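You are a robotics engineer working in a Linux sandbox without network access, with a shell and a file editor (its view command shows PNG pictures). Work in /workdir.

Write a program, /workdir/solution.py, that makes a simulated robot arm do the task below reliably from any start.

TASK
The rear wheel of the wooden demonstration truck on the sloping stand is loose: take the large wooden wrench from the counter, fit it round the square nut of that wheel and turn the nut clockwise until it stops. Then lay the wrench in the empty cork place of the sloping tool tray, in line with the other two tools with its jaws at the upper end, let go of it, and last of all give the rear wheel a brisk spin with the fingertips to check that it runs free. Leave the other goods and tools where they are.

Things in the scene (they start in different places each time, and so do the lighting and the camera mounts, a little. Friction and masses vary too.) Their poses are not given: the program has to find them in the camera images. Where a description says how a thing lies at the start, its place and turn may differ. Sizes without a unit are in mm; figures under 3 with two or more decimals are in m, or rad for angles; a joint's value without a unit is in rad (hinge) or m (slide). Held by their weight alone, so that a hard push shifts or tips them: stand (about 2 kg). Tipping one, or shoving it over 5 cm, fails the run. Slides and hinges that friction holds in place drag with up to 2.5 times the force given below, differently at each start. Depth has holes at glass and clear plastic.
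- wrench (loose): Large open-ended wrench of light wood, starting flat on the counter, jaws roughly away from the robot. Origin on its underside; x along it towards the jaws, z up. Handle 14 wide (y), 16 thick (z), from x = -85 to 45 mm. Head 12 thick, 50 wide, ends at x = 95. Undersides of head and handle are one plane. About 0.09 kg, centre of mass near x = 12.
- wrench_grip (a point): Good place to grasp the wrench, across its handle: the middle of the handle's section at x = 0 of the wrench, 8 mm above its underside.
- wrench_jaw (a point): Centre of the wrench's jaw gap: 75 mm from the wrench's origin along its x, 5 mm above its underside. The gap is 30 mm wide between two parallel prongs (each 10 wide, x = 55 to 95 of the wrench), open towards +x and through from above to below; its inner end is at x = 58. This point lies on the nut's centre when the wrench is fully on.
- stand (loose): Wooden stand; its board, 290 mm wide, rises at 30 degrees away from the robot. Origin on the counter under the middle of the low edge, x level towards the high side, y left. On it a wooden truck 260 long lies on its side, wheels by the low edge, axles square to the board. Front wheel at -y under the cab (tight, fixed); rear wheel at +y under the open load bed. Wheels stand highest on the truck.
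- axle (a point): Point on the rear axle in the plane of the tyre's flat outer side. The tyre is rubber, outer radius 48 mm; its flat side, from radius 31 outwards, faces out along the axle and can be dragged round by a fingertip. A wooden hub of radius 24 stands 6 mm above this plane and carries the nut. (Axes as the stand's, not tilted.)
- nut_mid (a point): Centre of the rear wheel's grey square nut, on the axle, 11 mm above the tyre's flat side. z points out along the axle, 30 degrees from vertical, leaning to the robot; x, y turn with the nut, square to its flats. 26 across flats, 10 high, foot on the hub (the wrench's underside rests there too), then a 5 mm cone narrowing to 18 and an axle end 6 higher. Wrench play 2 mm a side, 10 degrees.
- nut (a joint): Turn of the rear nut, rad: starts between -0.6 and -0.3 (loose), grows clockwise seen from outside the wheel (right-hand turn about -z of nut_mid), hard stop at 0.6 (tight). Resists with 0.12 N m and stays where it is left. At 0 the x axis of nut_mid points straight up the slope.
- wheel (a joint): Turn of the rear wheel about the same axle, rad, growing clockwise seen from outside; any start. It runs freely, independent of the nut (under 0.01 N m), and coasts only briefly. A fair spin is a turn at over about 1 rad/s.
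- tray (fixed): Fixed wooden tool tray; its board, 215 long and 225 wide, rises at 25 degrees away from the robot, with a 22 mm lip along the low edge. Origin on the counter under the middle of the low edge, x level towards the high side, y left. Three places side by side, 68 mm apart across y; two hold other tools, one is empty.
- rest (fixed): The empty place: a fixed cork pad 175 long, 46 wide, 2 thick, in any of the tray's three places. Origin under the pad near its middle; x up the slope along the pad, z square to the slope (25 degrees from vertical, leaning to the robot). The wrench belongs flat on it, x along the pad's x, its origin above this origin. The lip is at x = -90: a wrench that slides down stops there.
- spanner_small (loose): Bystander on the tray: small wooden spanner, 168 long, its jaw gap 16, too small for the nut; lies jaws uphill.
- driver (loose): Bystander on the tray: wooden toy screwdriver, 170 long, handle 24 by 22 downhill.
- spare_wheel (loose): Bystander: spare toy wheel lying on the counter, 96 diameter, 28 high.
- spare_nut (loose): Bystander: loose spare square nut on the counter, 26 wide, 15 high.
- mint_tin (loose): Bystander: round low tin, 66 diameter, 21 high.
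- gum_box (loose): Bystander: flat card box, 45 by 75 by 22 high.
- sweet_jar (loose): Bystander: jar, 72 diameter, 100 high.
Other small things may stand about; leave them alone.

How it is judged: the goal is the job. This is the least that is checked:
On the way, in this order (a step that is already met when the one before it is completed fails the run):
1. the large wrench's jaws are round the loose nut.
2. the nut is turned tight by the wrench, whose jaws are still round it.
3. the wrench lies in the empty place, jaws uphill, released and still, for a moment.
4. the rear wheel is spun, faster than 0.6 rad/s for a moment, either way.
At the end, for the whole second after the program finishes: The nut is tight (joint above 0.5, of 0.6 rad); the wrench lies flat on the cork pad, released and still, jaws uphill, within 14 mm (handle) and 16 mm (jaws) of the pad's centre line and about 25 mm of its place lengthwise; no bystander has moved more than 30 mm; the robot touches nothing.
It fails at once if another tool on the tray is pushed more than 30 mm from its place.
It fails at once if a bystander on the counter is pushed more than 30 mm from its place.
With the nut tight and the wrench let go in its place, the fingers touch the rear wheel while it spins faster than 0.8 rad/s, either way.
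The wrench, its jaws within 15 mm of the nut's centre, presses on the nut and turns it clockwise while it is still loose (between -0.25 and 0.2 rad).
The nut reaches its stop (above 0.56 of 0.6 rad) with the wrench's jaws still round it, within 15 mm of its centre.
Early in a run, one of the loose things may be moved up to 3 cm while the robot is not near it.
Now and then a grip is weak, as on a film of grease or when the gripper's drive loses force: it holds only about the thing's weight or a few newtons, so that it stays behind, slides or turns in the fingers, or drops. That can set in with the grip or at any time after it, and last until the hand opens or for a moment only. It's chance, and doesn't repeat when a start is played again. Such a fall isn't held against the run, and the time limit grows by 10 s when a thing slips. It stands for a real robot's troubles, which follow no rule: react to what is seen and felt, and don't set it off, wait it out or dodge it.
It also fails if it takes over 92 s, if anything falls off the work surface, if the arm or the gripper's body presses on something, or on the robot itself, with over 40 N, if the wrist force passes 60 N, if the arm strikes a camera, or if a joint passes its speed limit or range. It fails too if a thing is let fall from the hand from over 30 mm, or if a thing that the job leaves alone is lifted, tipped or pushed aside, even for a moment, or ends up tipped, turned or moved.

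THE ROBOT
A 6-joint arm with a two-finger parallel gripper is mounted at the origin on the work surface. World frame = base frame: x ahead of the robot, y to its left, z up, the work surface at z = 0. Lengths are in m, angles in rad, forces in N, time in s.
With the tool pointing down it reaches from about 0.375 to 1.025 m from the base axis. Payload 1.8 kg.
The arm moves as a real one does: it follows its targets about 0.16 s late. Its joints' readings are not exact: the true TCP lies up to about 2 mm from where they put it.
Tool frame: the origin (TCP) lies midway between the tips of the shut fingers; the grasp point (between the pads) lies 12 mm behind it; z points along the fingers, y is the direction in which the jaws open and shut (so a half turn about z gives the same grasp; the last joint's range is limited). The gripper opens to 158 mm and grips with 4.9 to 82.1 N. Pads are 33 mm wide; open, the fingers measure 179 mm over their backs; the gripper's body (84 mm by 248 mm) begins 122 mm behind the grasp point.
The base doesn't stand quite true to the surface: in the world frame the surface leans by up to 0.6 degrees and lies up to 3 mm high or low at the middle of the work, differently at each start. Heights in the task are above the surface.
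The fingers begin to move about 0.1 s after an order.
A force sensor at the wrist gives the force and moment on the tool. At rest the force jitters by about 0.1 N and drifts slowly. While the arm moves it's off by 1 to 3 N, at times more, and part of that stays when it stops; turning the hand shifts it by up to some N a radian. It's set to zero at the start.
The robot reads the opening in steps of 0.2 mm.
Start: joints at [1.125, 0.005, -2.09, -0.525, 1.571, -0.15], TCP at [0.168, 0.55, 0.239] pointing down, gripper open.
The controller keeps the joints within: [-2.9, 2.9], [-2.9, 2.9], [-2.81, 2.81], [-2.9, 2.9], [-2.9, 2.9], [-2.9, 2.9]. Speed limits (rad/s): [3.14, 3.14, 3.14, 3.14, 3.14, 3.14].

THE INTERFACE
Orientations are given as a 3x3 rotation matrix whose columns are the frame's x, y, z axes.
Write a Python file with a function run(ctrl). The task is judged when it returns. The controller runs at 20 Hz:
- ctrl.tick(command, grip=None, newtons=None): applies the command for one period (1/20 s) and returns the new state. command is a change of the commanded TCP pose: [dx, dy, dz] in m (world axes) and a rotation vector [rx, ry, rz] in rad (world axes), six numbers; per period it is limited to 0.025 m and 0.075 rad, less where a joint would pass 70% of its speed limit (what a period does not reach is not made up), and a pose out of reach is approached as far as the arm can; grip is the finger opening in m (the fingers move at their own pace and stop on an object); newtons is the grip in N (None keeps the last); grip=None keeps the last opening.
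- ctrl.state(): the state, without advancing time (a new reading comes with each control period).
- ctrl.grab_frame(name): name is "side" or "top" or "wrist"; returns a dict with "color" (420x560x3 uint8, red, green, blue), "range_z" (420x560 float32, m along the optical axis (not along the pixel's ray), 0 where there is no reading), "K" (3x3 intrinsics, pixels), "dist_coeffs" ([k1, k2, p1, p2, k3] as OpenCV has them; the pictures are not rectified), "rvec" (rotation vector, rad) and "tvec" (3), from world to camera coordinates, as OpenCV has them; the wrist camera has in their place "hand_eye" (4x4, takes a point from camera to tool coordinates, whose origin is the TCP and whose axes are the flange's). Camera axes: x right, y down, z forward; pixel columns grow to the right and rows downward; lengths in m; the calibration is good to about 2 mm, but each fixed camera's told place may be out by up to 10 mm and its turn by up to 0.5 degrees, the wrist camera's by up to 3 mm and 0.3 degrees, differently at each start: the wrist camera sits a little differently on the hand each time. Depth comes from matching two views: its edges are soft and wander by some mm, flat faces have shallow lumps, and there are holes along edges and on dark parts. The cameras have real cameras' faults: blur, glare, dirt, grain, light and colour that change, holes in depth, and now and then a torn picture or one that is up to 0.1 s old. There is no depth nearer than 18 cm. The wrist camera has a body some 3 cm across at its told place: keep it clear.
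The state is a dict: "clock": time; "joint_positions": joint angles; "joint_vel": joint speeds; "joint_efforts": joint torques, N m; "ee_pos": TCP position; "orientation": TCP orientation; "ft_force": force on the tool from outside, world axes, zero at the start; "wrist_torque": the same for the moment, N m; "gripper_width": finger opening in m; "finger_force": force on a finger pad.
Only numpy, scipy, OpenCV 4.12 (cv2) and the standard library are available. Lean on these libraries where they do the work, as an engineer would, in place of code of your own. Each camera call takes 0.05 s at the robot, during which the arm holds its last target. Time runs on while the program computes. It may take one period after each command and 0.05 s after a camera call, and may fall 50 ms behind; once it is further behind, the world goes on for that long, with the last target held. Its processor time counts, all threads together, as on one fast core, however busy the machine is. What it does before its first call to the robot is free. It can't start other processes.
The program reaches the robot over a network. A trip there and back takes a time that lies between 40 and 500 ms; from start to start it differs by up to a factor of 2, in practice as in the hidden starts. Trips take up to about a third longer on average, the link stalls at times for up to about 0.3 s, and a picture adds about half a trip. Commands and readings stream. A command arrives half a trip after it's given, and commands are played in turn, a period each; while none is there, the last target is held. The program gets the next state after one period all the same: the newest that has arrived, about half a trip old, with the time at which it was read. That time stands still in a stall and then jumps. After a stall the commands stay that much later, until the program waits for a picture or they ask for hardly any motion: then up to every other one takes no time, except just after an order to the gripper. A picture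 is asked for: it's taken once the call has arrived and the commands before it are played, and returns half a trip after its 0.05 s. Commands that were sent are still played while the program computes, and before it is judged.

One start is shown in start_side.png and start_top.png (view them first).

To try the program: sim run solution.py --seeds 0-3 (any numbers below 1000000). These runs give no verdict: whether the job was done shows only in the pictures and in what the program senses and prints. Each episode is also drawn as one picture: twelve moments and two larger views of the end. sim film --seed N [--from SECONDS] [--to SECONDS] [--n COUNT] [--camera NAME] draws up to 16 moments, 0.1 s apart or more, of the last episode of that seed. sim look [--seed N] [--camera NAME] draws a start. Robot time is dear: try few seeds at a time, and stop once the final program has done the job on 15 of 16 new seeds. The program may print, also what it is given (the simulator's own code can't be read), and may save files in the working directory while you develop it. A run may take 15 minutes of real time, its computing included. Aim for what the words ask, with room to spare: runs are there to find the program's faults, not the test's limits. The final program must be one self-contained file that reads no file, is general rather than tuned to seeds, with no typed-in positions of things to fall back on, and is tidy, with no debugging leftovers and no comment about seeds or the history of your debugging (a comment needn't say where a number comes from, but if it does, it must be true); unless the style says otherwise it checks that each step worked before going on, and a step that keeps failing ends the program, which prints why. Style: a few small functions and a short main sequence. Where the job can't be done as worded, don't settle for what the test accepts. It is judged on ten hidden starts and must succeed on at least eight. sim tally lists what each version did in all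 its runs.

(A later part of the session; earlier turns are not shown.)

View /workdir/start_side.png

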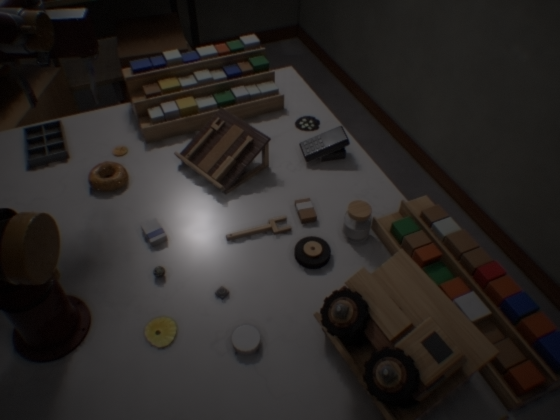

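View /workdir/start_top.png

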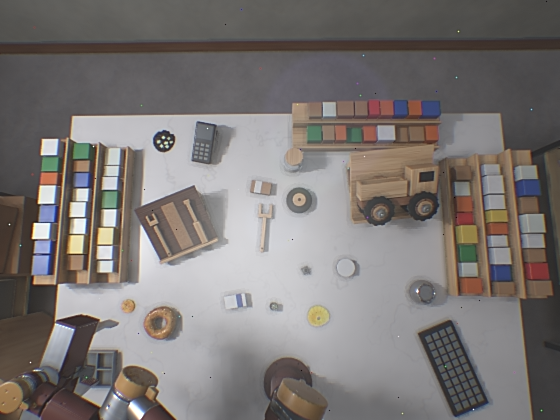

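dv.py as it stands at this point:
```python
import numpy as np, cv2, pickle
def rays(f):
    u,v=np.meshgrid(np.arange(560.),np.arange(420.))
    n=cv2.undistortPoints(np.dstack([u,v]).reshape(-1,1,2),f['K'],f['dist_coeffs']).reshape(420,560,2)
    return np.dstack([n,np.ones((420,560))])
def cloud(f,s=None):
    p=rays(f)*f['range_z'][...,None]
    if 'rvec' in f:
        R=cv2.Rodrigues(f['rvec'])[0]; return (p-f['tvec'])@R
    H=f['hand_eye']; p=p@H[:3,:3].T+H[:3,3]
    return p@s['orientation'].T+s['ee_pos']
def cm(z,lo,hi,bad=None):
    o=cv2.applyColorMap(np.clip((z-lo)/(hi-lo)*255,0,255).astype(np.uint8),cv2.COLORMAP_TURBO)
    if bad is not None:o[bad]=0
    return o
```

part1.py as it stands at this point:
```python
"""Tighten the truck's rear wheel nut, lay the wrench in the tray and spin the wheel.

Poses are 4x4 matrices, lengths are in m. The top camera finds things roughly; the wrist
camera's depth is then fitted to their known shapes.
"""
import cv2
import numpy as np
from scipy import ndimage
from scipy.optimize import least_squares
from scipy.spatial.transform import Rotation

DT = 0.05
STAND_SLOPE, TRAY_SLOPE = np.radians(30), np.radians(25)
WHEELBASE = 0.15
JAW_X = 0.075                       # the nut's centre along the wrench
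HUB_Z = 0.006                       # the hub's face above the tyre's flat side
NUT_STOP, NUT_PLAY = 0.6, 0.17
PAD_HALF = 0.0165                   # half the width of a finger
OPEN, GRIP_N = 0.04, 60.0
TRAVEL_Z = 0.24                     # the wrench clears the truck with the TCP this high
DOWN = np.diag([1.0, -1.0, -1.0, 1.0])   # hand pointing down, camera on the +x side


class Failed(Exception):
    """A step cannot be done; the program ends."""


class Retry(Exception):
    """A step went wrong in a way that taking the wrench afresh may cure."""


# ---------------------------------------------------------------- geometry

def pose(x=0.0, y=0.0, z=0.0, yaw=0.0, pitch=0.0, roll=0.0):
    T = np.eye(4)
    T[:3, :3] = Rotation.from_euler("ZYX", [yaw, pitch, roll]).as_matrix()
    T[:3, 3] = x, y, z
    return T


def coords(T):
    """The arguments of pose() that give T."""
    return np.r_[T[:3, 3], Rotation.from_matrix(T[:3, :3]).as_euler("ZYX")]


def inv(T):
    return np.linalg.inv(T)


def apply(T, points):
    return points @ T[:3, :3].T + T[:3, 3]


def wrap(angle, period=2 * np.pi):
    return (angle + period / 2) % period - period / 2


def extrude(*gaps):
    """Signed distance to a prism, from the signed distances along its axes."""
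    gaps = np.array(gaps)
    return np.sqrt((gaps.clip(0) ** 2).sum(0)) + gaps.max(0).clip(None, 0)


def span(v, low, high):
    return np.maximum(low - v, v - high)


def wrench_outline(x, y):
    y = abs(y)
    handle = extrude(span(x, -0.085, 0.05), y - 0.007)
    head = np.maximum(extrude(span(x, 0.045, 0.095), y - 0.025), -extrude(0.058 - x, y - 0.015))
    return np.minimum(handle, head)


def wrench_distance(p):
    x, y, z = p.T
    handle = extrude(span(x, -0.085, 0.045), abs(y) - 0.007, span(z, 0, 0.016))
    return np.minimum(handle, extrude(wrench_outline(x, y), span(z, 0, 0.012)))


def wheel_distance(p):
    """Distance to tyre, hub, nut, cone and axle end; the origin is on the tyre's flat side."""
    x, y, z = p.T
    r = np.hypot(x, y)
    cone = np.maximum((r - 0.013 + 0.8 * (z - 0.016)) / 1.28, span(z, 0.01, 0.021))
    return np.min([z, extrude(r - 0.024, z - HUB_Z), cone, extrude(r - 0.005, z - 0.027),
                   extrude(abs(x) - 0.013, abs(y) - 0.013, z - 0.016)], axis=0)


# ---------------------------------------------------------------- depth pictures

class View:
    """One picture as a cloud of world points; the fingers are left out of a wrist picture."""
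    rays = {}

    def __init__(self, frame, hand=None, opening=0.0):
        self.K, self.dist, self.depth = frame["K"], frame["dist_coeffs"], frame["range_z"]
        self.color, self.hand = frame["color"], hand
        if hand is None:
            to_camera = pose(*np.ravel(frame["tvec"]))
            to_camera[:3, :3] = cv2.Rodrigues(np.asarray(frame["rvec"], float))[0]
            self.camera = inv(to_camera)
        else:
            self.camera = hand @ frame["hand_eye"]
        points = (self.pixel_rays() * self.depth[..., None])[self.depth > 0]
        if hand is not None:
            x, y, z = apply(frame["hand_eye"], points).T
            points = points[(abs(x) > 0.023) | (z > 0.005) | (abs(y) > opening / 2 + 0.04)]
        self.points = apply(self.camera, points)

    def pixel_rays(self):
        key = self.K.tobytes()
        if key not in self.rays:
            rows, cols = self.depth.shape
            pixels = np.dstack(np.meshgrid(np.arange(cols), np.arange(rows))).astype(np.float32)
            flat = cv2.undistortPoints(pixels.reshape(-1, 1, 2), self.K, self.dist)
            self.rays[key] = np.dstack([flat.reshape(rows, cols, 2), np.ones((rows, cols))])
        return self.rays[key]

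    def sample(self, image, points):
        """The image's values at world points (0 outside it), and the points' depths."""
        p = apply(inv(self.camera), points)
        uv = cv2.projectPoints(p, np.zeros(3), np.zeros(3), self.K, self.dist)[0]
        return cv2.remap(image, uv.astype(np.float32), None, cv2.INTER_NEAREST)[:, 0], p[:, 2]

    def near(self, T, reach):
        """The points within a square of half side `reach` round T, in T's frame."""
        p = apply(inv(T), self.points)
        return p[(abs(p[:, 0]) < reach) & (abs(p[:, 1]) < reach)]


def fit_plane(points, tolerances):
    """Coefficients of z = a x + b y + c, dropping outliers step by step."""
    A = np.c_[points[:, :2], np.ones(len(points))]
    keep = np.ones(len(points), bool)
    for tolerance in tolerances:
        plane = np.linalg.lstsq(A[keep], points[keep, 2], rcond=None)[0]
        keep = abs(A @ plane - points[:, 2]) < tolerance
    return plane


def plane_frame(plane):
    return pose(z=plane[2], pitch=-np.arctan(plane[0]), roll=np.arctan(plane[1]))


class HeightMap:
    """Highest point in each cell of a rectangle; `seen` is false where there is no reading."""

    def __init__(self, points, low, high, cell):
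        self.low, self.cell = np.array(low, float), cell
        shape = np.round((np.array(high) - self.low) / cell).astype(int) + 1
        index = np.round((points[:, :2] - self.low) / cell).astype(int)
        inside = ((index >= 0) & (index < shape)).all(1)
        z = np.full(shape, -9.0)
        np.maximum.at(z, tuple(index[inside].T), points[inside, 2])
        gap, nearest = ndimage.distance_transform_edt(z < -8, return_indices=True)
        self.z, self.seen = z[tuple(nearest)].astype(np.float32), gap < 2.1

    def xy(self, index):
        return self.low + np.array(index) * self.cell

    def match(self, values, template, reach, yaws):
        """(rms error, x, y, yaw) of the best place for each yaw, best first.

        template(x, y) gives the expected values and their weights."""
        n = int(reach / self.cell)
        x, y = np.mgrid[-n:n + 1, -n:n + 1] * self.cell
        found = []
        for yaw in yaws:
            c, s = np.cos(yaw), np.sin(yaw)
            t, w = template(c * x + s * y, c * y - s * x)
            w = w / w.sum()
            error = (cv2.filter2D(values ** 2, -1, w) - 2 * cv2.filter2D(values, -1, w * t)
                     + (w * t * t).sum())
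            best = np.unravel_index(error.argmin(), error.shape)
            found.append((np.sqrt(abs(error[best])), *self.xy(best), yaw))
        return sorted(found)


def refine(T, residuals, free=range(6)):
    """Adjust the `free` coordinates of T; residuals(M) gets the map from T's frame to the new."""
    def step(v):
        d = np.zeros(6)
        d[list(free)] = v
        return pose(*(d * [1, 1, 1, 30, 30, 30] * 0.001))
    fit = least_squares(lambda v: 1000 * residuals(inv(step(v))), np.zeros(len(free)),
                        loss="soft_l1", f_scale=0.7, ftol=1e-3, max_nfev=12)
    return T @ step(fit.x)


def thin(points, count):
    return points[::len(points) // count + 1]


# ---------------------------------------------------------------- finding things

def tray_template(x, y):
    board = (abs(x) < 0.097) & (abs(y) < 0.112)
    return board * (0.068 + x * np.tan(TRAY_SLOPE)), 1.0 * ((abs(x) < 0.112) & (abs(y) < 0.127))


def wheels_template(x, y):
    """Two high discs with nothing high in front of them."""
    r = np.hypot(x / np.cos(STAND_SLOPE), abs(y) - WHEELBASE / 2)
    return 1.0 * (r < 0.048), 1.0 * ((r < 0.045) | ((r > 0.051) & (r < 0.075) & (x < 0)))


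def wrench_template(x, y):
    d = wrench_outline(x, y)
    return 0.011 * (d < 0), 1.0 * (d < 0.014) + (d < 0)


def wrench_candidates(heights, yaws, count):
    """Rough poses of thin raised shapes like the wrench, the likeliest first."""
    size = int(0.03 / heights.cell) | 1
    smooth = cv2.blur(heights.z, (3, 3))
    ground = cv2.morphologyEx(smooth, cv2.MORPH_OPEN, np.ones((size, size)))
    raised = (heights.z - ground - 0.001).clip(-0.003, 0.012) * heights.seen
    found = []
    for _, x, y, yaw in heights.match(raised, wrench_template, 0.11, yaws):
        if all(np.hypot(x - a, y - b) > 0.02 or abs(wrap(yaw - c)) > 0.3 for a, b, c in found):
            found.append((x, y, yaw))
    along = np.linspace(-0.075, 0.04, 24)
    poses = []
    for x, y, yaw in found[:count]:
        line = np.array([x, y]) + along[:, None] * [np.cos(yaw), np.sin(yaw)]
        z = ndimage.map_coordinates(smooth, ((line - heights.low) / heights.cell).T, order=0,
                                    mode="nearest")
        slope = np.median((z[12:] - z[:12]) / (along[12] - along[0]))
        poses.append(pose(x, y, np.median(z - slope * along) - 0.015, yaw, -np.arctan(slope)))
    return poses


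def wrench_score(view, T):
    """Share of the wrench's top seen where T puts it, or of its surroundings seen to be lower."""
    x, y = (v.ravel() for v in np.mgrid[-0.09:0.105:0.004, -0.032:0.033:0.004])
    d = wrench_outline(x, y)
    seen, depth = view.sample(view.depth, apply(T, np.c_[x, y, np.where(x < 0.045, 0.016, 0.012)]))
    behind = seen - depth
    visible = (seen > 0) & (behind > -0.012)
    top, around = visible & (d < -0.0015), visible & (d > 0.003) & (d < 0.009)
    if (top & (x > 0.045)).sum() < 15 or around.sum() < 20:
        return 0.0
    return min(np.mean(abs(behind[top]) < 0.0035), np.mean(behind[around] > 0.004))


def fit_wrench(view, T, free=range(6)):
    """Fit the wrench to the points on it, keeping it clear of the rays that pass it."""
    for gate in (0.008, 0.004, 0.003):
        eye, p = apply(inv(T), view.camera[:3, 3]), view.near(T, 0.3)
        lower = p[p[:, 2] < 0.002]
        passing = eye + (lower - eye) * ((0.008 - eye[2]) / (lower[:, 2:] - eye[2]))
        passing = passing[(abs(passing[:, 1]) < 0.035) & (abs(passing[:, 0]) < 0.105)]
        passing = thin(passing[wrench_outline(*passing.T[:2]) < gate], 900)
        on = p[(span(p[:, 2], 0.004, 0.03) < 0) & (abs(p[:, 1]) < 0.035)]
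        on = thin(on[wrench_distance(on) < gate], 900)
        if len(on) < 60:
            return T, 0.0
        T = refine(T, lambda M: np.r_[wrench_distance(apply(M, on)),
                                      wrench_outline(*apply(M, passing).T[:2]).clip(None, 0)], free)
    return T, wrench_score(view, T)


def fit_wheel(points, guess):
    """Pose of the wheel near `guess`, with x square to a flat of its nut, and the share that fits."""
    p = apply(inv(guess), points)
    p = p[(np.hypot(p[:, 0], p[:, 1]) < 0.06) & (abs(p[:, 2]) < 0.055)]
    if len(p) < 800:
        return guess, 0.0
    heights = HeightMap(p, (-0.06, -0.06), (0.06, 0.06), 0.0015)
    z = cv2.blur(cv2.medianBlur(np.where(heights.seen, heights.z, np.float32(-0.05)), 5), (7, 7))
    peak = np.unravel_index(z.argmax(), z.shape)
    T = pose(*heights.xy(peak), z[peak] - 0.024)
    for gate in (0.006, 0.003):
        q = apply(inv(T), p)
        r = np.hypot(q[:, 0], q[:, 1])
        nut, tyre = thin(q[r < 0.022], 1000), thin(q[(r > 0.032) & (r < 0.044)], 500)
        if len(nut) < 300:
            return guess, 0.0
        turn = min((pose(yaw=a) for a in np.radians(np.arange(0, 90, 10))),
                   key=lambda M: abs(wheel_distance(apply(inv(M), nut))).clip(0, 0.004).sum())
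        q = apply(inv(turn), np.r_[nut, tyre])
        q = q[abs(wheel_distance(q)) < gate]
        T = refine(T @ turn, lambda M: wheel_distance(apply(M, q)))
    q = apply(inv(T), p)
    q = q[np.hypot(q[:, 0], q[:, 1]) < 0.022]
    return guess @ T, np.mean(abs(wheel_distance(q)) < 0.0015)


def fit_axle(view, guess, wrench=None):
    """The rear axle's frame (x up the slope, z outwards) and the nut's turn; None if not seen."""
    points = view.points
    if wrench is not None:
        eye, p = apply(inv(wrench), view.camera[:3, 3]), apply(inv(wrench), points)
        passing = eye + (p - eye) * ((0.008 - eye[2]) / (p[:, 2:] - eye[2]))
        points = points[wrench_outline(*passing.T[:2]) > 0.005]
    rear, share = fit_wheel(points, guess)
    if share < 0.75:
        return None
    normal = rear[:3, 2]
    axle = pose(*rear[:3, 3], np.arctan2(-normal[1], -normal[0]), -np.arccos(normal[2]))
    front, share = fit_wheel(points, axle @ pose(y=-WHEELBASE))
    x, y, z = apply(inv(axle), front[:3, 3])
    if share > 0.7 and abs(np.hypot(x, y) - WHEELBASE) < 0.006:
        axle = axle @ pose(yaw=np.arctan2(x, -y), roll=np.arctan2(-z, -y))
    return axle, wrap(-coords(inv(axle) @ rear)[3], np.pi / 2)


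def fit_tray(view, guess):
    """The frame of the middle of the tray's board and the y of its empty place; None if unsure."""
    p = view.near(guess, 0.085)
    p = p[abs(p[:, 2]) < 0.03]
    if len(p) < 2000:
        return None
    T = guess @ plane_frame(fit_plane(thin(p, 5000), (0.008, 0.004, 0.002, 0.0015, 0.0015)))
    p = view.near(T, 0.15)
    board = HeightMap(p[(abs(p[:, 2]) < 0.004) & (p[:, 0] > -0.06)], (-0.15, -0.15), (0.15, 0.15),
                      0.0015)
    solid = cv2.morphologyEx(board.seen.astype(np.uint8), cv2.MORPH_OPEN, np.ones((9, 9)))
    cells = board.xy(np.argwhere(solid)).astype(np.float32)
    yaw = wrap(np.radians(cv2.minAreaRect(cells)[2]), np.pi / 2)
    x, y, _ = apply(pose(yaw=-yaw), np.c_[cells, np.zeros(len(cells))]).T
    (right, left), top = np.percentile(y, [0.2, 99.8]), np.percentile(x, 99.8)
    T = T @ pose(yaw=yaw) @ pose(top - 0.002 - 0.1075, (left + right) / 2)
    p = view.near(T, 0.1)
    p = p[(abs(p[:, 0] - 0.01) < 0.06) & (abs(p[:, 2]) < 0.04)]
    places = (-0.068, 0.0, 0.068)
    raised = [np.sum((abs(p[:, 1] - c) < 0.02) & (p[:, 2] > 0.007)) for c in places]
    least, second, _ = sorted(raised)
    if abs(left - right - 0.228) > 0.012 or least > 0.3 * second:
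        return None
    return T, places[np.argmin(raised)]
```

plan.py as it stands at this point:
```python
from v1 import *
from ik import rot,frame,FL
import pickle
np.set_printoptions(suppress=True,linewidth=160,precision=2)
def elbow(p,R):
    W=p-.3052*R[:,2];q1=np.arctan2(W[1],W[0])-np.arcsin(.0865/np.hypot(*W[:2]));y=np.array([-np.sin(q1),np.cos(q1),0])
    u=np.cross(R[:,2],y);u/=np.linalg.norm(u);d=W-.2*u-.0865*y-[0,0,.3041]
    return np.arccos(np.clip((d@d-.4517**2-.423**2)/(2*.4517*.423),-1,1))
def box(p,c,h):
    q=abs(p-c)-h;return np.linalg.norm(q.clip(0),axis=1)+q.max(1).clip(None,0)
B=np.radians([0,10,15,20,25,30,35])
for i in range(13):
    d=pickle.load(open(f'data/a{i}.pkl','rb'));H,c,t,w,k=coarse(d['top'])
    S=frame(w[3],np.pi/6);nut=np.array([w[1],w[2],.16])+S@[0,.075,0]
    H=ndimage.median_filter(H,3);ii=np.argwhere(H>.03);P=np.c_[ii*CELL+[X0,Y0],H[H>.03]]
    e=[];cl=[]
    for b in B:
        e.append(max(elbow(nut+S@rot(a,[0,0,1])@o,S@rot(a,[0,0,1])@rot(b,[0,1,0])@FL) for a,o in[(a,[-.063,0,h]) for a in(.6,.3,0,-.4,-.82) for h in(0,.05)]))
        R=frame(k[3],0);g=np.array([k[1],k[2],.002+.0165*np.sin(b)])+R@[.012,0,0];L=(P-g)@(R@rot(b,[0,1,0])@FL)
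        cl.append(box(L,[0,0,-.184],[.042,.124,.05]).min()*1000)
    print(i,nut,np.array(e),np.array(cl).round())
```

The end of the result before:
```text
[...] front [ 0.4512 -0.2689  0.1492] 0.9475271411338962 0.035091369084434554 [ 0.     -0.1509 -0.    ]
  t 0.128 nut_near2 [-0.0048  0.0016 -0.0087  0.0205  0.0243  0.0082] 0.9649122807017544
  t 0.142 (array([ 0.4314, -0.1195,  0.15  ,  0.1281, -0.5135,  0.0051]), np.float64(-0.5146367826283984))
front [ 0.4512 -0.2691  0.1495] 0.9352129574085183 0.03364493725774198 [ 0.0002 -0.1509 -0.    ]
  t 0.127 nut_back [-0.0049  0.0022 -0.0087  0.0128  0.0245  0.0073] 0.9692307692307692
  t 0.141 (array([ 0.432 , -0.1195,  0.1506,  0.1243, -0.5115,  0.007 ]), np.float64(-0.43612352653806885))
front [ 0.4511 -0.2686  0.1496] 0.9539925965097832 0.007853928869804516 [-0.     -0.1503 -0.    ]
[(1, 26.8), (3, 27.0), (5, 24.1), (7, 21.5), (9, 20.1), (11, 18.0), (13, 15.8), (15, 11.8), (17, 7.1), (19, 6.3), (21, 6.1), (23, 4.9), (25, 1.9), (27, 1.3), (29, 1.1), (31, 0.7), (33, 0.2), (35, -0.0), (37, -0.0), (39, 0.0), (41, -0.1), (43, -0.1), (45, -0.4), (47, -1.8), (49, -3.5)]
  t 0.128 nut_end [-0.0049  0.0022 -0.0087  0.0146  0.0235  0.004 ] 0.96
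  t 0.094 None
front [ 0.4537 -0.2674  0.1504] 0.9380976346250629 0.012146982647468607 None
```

```bash
cd /workdir; python3 - <<'E'
s=open('part1.py').read()
a=s.index('def fit_tray');
s=s[:a]+'''def fit_pad(view, guess):
    """The frame of the cork pad's top, from a guess at the middle of the tray; None if unsure."""
    p = view.near(guess, 0.085)
    p = p[abs(p[:, 2]) < 0.03]
    if len(p) < 2000:
        return None
    T = guess @ plane_frame(fit_plane(thin(p, 5000), (0.008, 0.004, 0.002, 0.0015, 0.0015)))
    p = view.near(T, 0.15)
    board = HeightMap(p[(abs(p[:, 2]) < 0.004) & (p[:, 0] > -0.06)], (-0.15, -0.15), (0.15, 0.15),
                      0.0015)
    solid = cv2.morphologyEx(board.seen.astype(np.uint8), cv2.MORPH_OPEN, np.ones((9, 9)))
    if solid.sum() < 2000:
        return None
    cells = board.xy(np.argwhere(solid)).astype(np.float32)
    yaw = wrap(np.radians(cv2.minAreaRect(cells)[2]), np.pi / 2)
    x, y, _ = apply(pose(yaw=-yaw), np.c_[cells, np.zeros(len(cells))]).T
    (right, left), top = np.percentile(y, [0.2, 99.8]), np.percentile(x, 99.8)
    T = T @ pose(yaw=yaw) @ pose(top - 0.117, (left + right) / 2)
    p = view.near(T, 0.1)
    p = p[(span(p[:, 0], -0.05, 0.08) < 0) & (abs(p[:, 2]) < 0.04)]
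    places = (-0.068, 0.0, 0.068)
    raised = [np.sum((abs(p[:, 1] - c) < 0.02) & (p[:, 2] > 0.007)) for c in places]
    least, second, _ = sorted(raised)
    if abs(left - right - 0.228) > 0.012 or least > 0.3 * second:
        return None
    empty = places[np.argmin(raised)]
    p[abs(p[:, 1] - empty) > 0.023, 2] += 0.002     # lift the bare board to the cork's level
    return T @ plane_frame(fit_plane(p[abs(p[:, 2]) < 0.005], (0.002, 0.002))) @ pose(y=empty)


'''
open('part1.py','w').write(s)
E
cat > part2.py <<'E'
# ---------------------------------------------------------------- the arm

class Arm:
    """Moves the hand and watches what it holds."""

    def __init__(self, ctrl):
        self.ctrl, self.state = ctrl, ctrl.state()
        self.target = self.measured()
        self.held = None                # the wrench in the hand's frame
        self.grasp = None               # the same, as it was when last taken
        self.eye_shift = np.eye(4)      # correction to the wrist camera's told place
        self.eye = None                 # the wrist camera in the hand's frame

    def measured(self):
        T = pose(*self.state["ee_pos"])
        T[:3, :3] = self.state["orientation"]
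        return T

    def force(self):
        return np.array(self.state["ft_force"])

    def step(self, T, **grip):
        turn = Rotation.from_matrix(T[:3, :3] @ self.target[:3, :3].T).as_rotvec()
        self.state = self.ctrl.tick(np.r_[T[:3, 3] - self.target[:3, 3], turn], **grip)
        self.target = T
        if self.held is not None and self.state["gripper_width"] < 0.008:
            self.held = None
            raise Retry("the wrench has slipped out of the fingers")

    def wait(self, seconds, **grip):
        for _ in range(round(seconds / DT)):
            self.step(self.target, **grip)

    def move(self, *poses, speed=0.22, **grip):
        """Move smoothly through the poses, rounding the corners."""
        stops = np.array([coords(T @ DOWN) for T in (self.target, *poses)])
        legs = np.diff(stops, axis=0)
        times = np.maximum(np.linalg.norm(legs[:, :3], axis=1) / speed,
                           np.linalg.norm(legs[:, 3:], axis=1) / 0.7)
        times = np.hypot(times, 0.3)
        starts = np.r_[0, np.cumsum(times[:-1] - 0.3 * np.minimum(times[:-1], times[1:]))]
        for t in np.arange(DT, starts[-1] + times[-1] + DT, DT):
            u = ((t - starts) / times).clip(0, 1)
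            self.step(pose(*(stops[0] + (u * u * (3 - 2 * u)) @ legs)) @ DOWN, **grip)

    def travel(self, T, **grip):
        """Go to T at a height that clears everything on the counter."""
        above = [pose(z=max(TRAVEL_Z - P[2, 3], 0)) @ P for P in (self.target, T)]
        self.move(*above, T, **grip)

    def settle(self):
        """Wait until the readings show the arm at rest."""
        self.wait(0.3)
        for _ in range(30):
            if abs(self.state["joint_vel"]).max() < 0.03:
                break
            self.wait(DT)

    def touch(self, direction, reach, newtons, speed=0.005):
        """Creep along `direction` until something pushes back; says whether it did."""
        self.settle()
        self.wait(0.2)
        before = self.force()
        for _ in range(round(reach / speed / DT)):
            self.step(pose(*(direction * speed * DT)) @ self.target)
            if (before - self.force()) @ direction > newtons:
                return True
        self.wait(0.6)
        return (before - self.force()) @ direction > newtons

    def set_fingers(self, opening, newtons=GRIP_N):
        """Open or shut the fingers and return the opening at which they stop."""
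        before, widths = self.state["gripper_width"], []
        for _ in range(50):
            self.wait(DT, grip=opening, newtons=newtons)
            widths.append((self.state["clock"], self.state["gripper_width"]))
            now, width = widths[-1]
            steady = now - min(t for t, w in widths if abs(w - width) < 0.0003) > 0.12
            if abs(width - opening) < 0.001 or (steady and abs(width - before) > 0.003):
                break
        return self.state["gripper_width"]

    def look(self, free=True):
        """A wrist picture at rest. A free arm stands at its target, so that is set afresh."""
        self.wait(0.4)
        frame = dict(self.ctrl.grab_frame("wrist"))
        self.state = self.ctrl.state()
        self.eye = frame["hand_eye"] = self.eye_shift @ frame["hand_eye"]
        if free:
            self.target = self.measured()
        return View(frame, self.measured(), self.state["gripper_width"])


def elbow_bend(hand):
    """Size of the elbow's angle with the hand at this pose (link lengths measured on the arm)."""
    wrist = apply(hand, np.array([0, 0, -0.3052]))
    base = np.arctan2(wrist[1], wrist[0]) - np.arcsin(min(0.0865 / np.hypot(*wrist[:2]), 1))
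    side = np.array([-np.sin(base), np.cos(base), 0])
    link = np.cross(hand[:3, 2], side)
    reach = wrist - 0.2 * link / np.linalg.norm(link) - 0.0865 * side - [0, 0, 0.3041]
    upper, fore = 0.4517, 0.423
    return np.arccos(np.clip((reach @ reach - upper ** 2 - fore ** 2) / (2 * upper * fore), -1, 1))


def reachable(hand):
    x, y, _, yaw, pitch, roll = coords(hand @ DOWN)
    return (0.4 < elbow_bend(hand) < 2.78 and abs(yaw - np.arctan2(y, x)) < 2.5
            and max(abs(pitch), abs(roll)) < 0.9)


def clearance(hand, points):
    """Room between the open hand and the points; the fingers need less of it than the body."""
    x, y, z = apply(inv(hand), points).T
    body = extrude(abs(x) - 0.042, abs(y) - 0.124, z + 0.134)
    camera = extrude(abs(x - 0.084) - 0.02, abs(y - 0.024) - 0.02, z + 0.205)
    shanks = extrude(abs(x) - 0.02, abs(y) - OPEN / 2 - 0.028, z + 0.04)
    tips = extrude(abs(x) - PAD_HALF, abs(y) - OPEN / 2 - 0.011, z)
    return np.min([body, camera, shanks + 0.006, tips + 0.008], initial=1.0)


# ---------------------------------------------------------------- the scene

class Scene:
    """What is known of the counter, starting from a picture of the top camera."""

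    def __init__(self, ctrl):
        for _ in range(3):
            points = View(ctrl.grab_frame("top")).points
            points = points[(span(points[:, 0], 0.2, 0.95) < 0) & (abs(points[:, 1]) < 0.65)]
            points[:, 2] -= apply(self.counter_in(points), points * [1, 1, 0])[:, 2]
            self.map = HeightMap(points, (0.2, -0.65), (0.95, 0.65), 0.005)
            yaws = np.radians(np.arange(-36, 37, 4))
            tray = self.map.match(self.map.z * self.map.seen, tray_template, 0.17, yaws)[0]
            high = ((self.map.z - 0.08) / 0.05).clip(0, 1) * self.map.seen
            wheels = self.map.match(high, wheels_template, 0.16, yaws)[0]
            if tray[0] < 0.03 and wheels[0] < 0.32:
                break
        else:
            raise Failed("the top camera shows no tray or no truck")
        self.points = points
        self.tray = pose(*tray[1:3], 0.068, tray[3], -TRAY_SLOPE)
        self.axle = pose(*wheels[1:3], 0, wheels[3], -STAND_SLOPE) @ pose(y=WHEELBASE / 2)
        tyre = np.linalg.norm(points[:, :2] - self.axle[:2, 3], axis=1) < 0.035
        self.axle[2, 3] = np.median(points[tyre, 2])
        self.nut_turn = -0.45           # the middle of its starting range, until it is seen
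        self.at_stop = False
        fine = HeightMap(points, (0.25, wheels[2]), (0.9, tray[2] + 0.15), 0.003)
        self.guesses = [pose(*T[:2, 3], 0, coords(T)[3])
                        for T in wrench_candidates(fine, np.radians(np.arange(-70, 71, 7)), 6)
                        if T[2, 3] < 0.02]
        self.counter = self.pad = self.first_place = None

    @staticmethod
    def counter_in(points):
        low = thin(points[abs(points[:, 2]) < 0.025], 8000)
        return plane_frame(fit_plane(low, (0.012, 0.008, 0.005, 0.004)))

    def obstacles(self, view, wrench):
        """Points round the wrench that the hand must keep off, with the top camera's for gaps."""
        seen, depth = view.sample(view.depth, self.points[self.points[:, 2] > 0.04][::3])
        hidden = self.points[self.points[:, 2] > 0.04][::3][seen == 0]
        points = np.r_[view.points, hidden]
        points = points[np.linalg.norm(points[:, :2] - wrench[:2, 3], axis=1) < 0.27]
        p = apply(inv(wrench), points)
        points = points[(p[:, 2] > 0.007) & (wrench_distance(p) > 0.006)]
        cells = np.round(points / 0.005).astype(np.int64) @ [1, 1 << 16, 1 << 32]
        _, first, count = np.unique(cells, return_index=True, return_counts=True)
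        return points[first[(count > 2) | (points[first, 2] > 0.06)]]

    def free_spot(self):
        """A pose for the wrench on bare counter, away from tall things."""
        x, y = self.map.xy(np.moveaxis(np.indices(self.map.z.shape), 0, -1)).transpose(2, 0, 1)
        z = cv2.medianBlur(self.map.z, 3)
        u, v, _ = apply(inv(self.first_place), np.dstack([x, y, 0 * x])).transpose(2, 0, 1)
        taken = ((z > 0.009) | ~self.map.seen) & (wrench_outline(u, v) > 0.025)
        bare = ndimage.minimum_filter1d(ndimage.distance_transform_edt(~taken), 37, axis=0)
        room = ndimage.minimum_filter1d(ndimage.distance_transform_edt(z < 0.08), 25, axis=0,
                                        origin=-12)
        worth = np.minimum(bare * self.map.cell - 0.06, (room * self.map.cell - 0.16) / 3)
        worth = worth.clip(None, 0) - 0.02 * np.hypot(x - self.target_xy()[0], y - self.target_xy()[1])
        worth[span(np.hypot(x, y), 0.42, 0.75) > 0] = -1
        best = np.unravel_index(worth.argmax(), worth.shape)
        return self.counter @ pose(x[best], y[best])

    def target_xy(self):
        return self.first_place[:2, 3]


def find_pad(arm, scene):
    for back in (0.09, 0.07, 0.11):
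        hand = scene.tray @ pose(-back, 0, 0.12, pitch=0.25) @ DOWN
        arm.move(pose(z=0.04) @ hand, hand, grip=OPEN)
        view = arm.look()
        scene.counter, scene.pad = scene.counter_in(view.points), fit_pad(view, scene.tray)
        if scene.pad is not None:
            return
    raise Failed("the empty place on the tray cannot be made out")


# ---------------------------------------------------------------- taking the wrench

def seek_wrench(arm, scene):
    """Look over each guess in turn; returns the picture and the wrench's pose."""
    for guess in scene.guesses:
        x, y, z, yaw = coords(guess)[:4]
        hand = pose(x, y, max(z + 0.15, TRAVEL_Z - 0.03), np.clip(yaw, -0.7, 0.7)) @ pose(-0.04)
        arm.travel(next((T for T in (hand @ pose(pitch=a) @ DOWN for a in (0, 0.2, 0.4))
                         if reachable(T)), hand @ pose(0.08, pitch=0.4) @ DOWN), grip=OPEN)
        view = arm.look()
        for reach, yaws in ((0.16, yaw + np.arange(-0.2, 0.21, 0.1)), (0.3, np.arange(-3.1, 3.1, 0.12))):
            heights = HeightMap(view.points, (x - reach, y - reach), (x + reach, y + reach), 0.003)
            for candidate in wrench_candidates(heights, yaws, 1 + len(yaws) // 12):
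                wrench, score = fit_wrench(view, candidate)
                if score > 0.85:
                    return view, wrench
    raise Failed("the wrench is nowhere to be seen")


def on_nut(axle, turn):
    """The wrench's pose round the nut, just clear of the hub and of the gap's inner end."""
    return axle @ pose(yaw=-turn) @ pose(-JAW_X - 0.002, 0, HUB_Z + 0.0015)


def over_nut(axle, turn, held, eye):
    """The wrench's pose above the nut, drawn back so that the camera sees past its jaws."""
    height = 0.055
    x, _, z = (inv(held) @ eye)[:3, 3]
    back = 0.122 + (0.1 - x) * height / z - JAW_X
    return on_nut(axle, turn) @ pose(-max(back, 0), 0, height)


def plan_grasp(arm, scene, view, wrench):
    """The hand's pose in the wrench's frame, and whether that grasp also suits the work ahead.

    The hand leans towards the jaws, so that it stands more upright on the slopes, where the
    elbow would else fold too far. A grasp that only has room will do to move the wrench."""
    obstacles = scene.obstacles(view, wrench)
    options = []
    for lean in np.radians(np.arange(-30, 36, 5)):
        for x in np.arange(-0.05, 0.011, 0.01):
            for spin in (0, np.pi):
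                grasp = pose(x, 0, 0.003 + PAD_HALF * abs(np.sin(lean)), 0, lean) @ pose(yaw=spin) @ DOWN
                if not (reachable(wrench @ grasp) and reachable(pose(z=0.08) @ wrench @ grasp)):
                    continue
                work = [scene.pad, scene.pad @ pose(z=0.05)]
                for turn in () if scene.at_stop else (scene.nut_turn, 0.2, NUT_STOP + NUT_PLAY):
                    work += [on_nut(scene.axle, turn), over_nut(scene.axle, turn, inv(grasp), arm.eye)]
                suits = spin == 0 and lean >= 0 and x > -0.025 and all(reachable(T @ grasp) for T in work)
                options.append((not suits, abs(lean - 0.3) + 8 * abs(x - 0.01) + spin, grasp))
    options.sort(key=lambda option: option[:2])
    for need in (0.012, 0.004):
        for unsuited, _, grasp in options:
            if clearance(wrench @ grasp, obstacles) > need:
                return grasp, not unsuited
    raise Failed("there is no room to grasp the wrench where it lies")


def check_grip(arm, free=True):
    """Take a picture and measure the wrench in the hand; raises Retry if it has slipped."""
    for _ in range(2):
        view = arm.look(free)
        wrench, score = fit_wrench(view, view.hand @ arm.held, free=(0, 1, 2, 4))
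        if score > 0.8:
            arm.held = inv(view.hand) @ wrench
            shift = coords(inv(arm.grasp) @ arm.held)
            if np.linalg.norm(shift[:3]) < 0.007 and abs(shift[4]) < 0.1:
                return view
            break
    raise Retry("the wrench has moved in the fingers")


def take_wrench(arm, scene):
    """Pick the wrench up; where it lies awkwardly, it is first moved to a free spot."""
    view, wrench = seek_wrench(arm, scene)
    if scene.first_place is None:
        scene.first_place = wrench
    grasp, suits = plan_grasp(arm, scene, view, wrench)
    scene.guesses = [wrench] * 2
    arm.move(pose(z=0.12) @ wrench @ grasp, pose(z=0.04) @ wrench @ grasp)
    closer, score = fit_wrench(arm.look(), wrench)
    if score < 0.75 or np.linalg.norm(closer[:3, 3] - wrench[:3, 3]) > 0.01:
        raise Retry("the wrench is not where it was")
    arm.move(closer @ grasp, speed=0.06)
    arm.wait(0.15)
    if abs(arm.set_fingers(0.0) - 0.014) > 0.003:
        raise Retry("the fingers have not shut on the handle")
    arm.held = arm.grasp = inv(grasp)
    arm.move(pose(z=0.025) @ arm.target, speed=0.08)
    if not suits:
        raise Retry("the wrench must be moved to where it can be grasped better")
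    check_grip(arm)
    # The fingers centre the handle, so an offset seen across them is the camera's own.
    centring = pose(y=-arm.held[1, 3])
    arm.eye_shift, arm.held = centring @ arm.eye_shift, centring @ arm.held
    arm.grasp = arm.held


def let_go(arm):
    arm.held = None
    if arm.set_fingers(OPEN) < OPEN - 0.005:
        raise Failed("the fingers do not open")


def recover(arm, scene):
    """Set the wrench down if it is still held, and note where to look for it."""
    if arm.held is not None:
        try:
            spot = scene.free_spot()
            arm.travel(spot @ pose(z=0.012) @ inv(arm.held))
            arm.touch(np.array([0, 0, -1.0]), 0.012, 3.0, speed=0.012)
            let_go(arm)
            scene.guesses = [spot] * 2
            return
        except Retry as why:
            print(why)
    arm.set_fingers(OPEN)
    x, y = arm.measured()[:2, 3]
    scene.guesses = [pose(x + dx, y + dy) for dx, dy in ((0, 0), (-0.08, 0.12), (-0.08, -0.12))]


# ---------------------------------------------------------------- the job

def look_at_nut(arm, scene):
    """Measure the axle and the nut's turn past the jaws of the wrench."""
    for _ in range(3):
        view = check_grip(arm)
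        found = fit_axle(view, scene.axle, view.hand @ arm.held)
        if found:
            moved = np.linalg.norm(found[0][:3, 3] - scene.axle[:3, 3])
            scene.axle, scene.nut_turn = found
            print("DBG nut", coords(found[0]).round(4), round(found[1], 3), round(moved, 4), coords(DOWN @ arm.held).round(4))
            if moved < 0.015:
                return
        arm.move(over_nut(scene.axle, scene.nut_turn, arm.held, arm.eye) @ pose(-0.005, 0, 0.005)
                 @ inv(arm.held))
    raise Failed("the nut cannot be made out")


def turn_to_stop(arm, scene):
    """Turn clockwise until the torque rises at the stop; returns the angle reached."""
    angle, normal = scene.nut_turn, scene.axle[:3, 2]
    while angle < NUT_STOP + NUT_PLAY + 0.06:
        angle += DT * (0.35 if angle < NUT_STOP + NUT_PLAY - 0.12 else 0.07)
        arm.step(on_nut(scene.axle, angle) @ inv(arm.held))
    arm.wait(0.8)
    print("DBG axle", scene.axle.tolist())
    return angle


def tighten_nut(arm, scene):
    def hand(wrench):
        return wrench @ inv(arm.held)
    arm.travel(hand(over_nut(scene.axle, scene.nut_turn, arm.held, arm.eye)))
    look_at_nut(arm, scene)
    seat = on_nut(scene.axle, scene.nut_turn)
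    arm.move(hand(seat @ pose(z=0.035)), hand(seat @ pose(z=0.02)), speed=0.1)
    arm.move(hand(seat), speed=0.025)
    check_grip(arm, free=False)
    angle = turn_to_stop(arm, scene)
    seat = on_nut(scene.axle, NUT_STOP + 0.02)
    arm.move(hand(seat), speed=0.03)
    arm.move(hand(seat @ pose(z=0.03)), speed=0.05)
    arm.move(hand(over_nut(scene.axle, NUT_STOP, arm.held, arm.eye)))
    look_at_nut(arm, scene)
    scene.at_stop = True


def lay_in_tray(arm, scene):
    place = scene.pad @ pose(0.004)
    arm.travel(place @ pose(z=0.028) @ inv(arm.held))
    check_grip(arm)
    arm.move(place @ pose(z=0.001) @ inv(arm.held), speed=0.04)
    arm.wait(0.2)
    let_go(arm)
    arm.move(pose(*place[:3, 2] * 0.06) @ arm.target, speed=0.1)
    for _ in range(2):
        wrench, score = fit_wrench(arm.look(), place)
        x, y, z, yaw, pitch, roll = coords(inv(scene.pad) @ wrench)
        print("DBG laid", coords(inv(scene.pad) @ wrench).round(4), score)
        if score > 0.75 and abs(x) < 0.015 and abs(y) < 0.008 and abs(z) < 0.004 and abs(yaw) < 0.08:
            return
    raise Retry("the wrench does not lie right on the pad")


def spin_wheel(arm, scene):
    """Drag the tyre's flat side round with the shut fingertips and lift them off at speed."""
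    lean, stroke = np.radians(25), 0.036
    start = (scene.axle @ pose(-stroke / 2, 0.041) @ pose(pitch=lean) @ pose(-PAD_HALF) @ DOWN)
    along, normal = scene.axle[:3, 0], scene.axle[:3, 2]
    arm.travel(pose(*normal * 0.05) @ start, grip=0.0, newtons=20)
    before = arm.look()
    print("DBG wheel", coords(fit_axle(before, scene.axle)[0]).round(4))
    arm.move(pose(*normal * 0.004) @ start, speed=0.06)
    print("DBG touch", arm.touch(-normal, 0.009, 2.5), arm.state["clock"])
    for ahead, up in zip((0.003, 0.006, 0.008, 0.008, 0.008, 0.008, 0.006, 0.003), (0, 0, 0, 0, 0, 0.004, 0.008, 0.008)):
        arm.step(pose(*(along * ahead + normal * up)) @ arm.target)
    arm.move(pose(*normal * 0.05) @ start)
    after = arm.look()


def with_wrench(arm, scene, job):
    """Do a job with the wrench in hand, taking it afresh when something goes wrong."""
    for _ in range(4):
        try:
            if arm.held is None:
                take_wrench(arm, scene)
            return job(arm, scene)
        except Retry as why:
            print(f"{arm.state['clock']:.1f} s: {why}")
            recover(arm, scene)
    raise Failed(f"{job.__name__} keeps going wrong")


def run(ctrl):
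    arm = Arm(ctrl)
    try:
        scene = Scene(ctrl)
        find_pad(arm, scene)
        with_wrench(arm, scene, tighten_nut)
        with_wrench(arm, scene, lay_in_tray)
        spin_wheel(arm, scene)
        print("done")
    except Failed as why:
        print("stopped:", why)
E
cat > rec.py <<'E'


_run=run
def run(ctrl):
    import pickle,time,traceback,builtins
    np.set_printoptions(suppress=True,linewidth=200)
    log=[];pics=[];out=[]
    class P:
        def state(s):return ctrl.state()
        def tick(s,c,**k):
            st=ctrl.tick(c,**k);log.append((c,k,st));return st
        def grab_frame(s,n):
            f=ctrl.grab_frame(n);pics.append((n,f,ctrl.state(),len(log)));return f
    def pr(*a):
        out.append((len(log),' '.join(map(str,a))));builtins.print('[%.1f]'%ctrl.state()['clock'],*a)
    globals()['print']=pr
    try:_run(P())
    except Exception:builtins.print(traceback.format_exc())
    finally:
        name='r%d'%(time.time()*1000%1e8);builtins.print(name,'maxq',abs(np.array([l[2]['joint_positions'] for l in log])).max(0).round(2))
        pickle.dump((pics,log,out),open('/workdir/data/%s.pkl'%name,'wb'))
E
cat > mk.sh <<'E'
cat part1.py part2.py > full.py; cat full.py rec.py > dev.py
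E
sh mk.sh; cat > t2.py <<'E'
from full import *
import pickle,time
from dv import cm
np.set_printoptions(suppress=True,linewidth=160,precision=3)
ims=[]
for i in range(13):
    d=pickle.load(open(f'data/a{i}.pkl','rb'))
    class C:
        def grab_frame(s,n):return d['top']
    t=time.process_time();s=Scene(C());t=time.process_time()-t
    s.counter=np.eye(4);s.first_place=s.guesses[0];f=s.free_spot()
    print(i,round(t,2),coords(s.tray)[[0,1,3]],coords(s.axle)[:4],coords(s.guesses[0])[[0,1,3]],len(s.guesses),f[:2,3])
    im=cm(np.sqrt(s.map.z.clip(0)),0,.45);p=((f[:2,3]-s.map.low)/.005).astype(int);cv2.rectangle(im,(p[1]-5,p[0]-17),(p[1]+5,p[0]+19),(255,255,255))
    ims.append(cv2.resize(im[::-1,::-1],None,fx=1.6,fy=1.6))
cv2.imwrite('m.png',np.vstack([np.hstack(ims[i:i+4]) for i in range(0,12,4)]))
E
python3 t2.py
```

View /workdir/m.png

```text
0 0.6 [0.48  0.34  0.209] [ 0.425 -0.111  0.159  0.14 ] [0.511 0.175 0.244] 3 [0.41  0.105]
1 0.58 [0.46 0.39 0.14] [ 0.56  -0.1    0.162  0.   ] [0.568 0.077 0.489] 3 [0.455 0.12 ]
2 0.56 [0.505 0.325 0.14 ] [ 0.55  -0.206  0.161 -0.14 ] [ 0.46   0.005 -0.611] 4 [0.46  0.005]
3 0.56 [0.52  0.355 0.14 ] [ 0.525 -0.296  0.161 -0.14 ] [ 0.592 -0.004  0.   ] 2 [ 0.59  -0.005]
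4 0.55 [0.59 0.31 0.14] [ 0.505 -0.14   0.156  0.   ] [0.49  0.115 0.244] 2 [0.44  0.065]
5 0.54 [0.515 0.285 0.209] [ 0.59  -0.17   0.157  0.   ] [0.421 0.019 0.611] 1 [0.425 0.03 ]
6 0.55 [0.58  0.37  0.349] [ 0.555 -0.235  0.159 -0.07 ] [ 0.556  0.068 -0.367] 3 [0.49 0.06]
7 0.55 [0.505 0.28  0.209] [ 0.455 -0.25   0.163  0.07 ] [ 0.484  0.035 -0.733] 2 [0.485 0.02 ]
8 0.54 [0.605 0.36  0.419] [ 0.54 -0.15  0.16  0.07] [0.43  0.15  0.611] 2 [0.43  0.125]
9 0.54 [0.655 0.275 0.419] [ 0.555 -0.211  0.161 -0.14 ] [ 0.517  0.015 -0.122] 3 [0.48  0.005]
10 0.54 [0.63  0.195 0.14 ] [ 0.46  -0.301  0.156 -0.14 ] [ 0.454 -0.051  0.122] 3 [ 0.455 -0.05 ]
11 0.55 [0.51 0.38 0.14] [ 0.595 -0.13   0.161 -0.07 ] [ 0.601  0.083 -0.489] 3 [0.52  0.085]
12 0.55 [0.52  0.395 0.14 ] [ 0.58  -0.215  0.158 -0.07 ] [ 0.481 -0.032  0.   ] 2 [0.475 0.   ]
```

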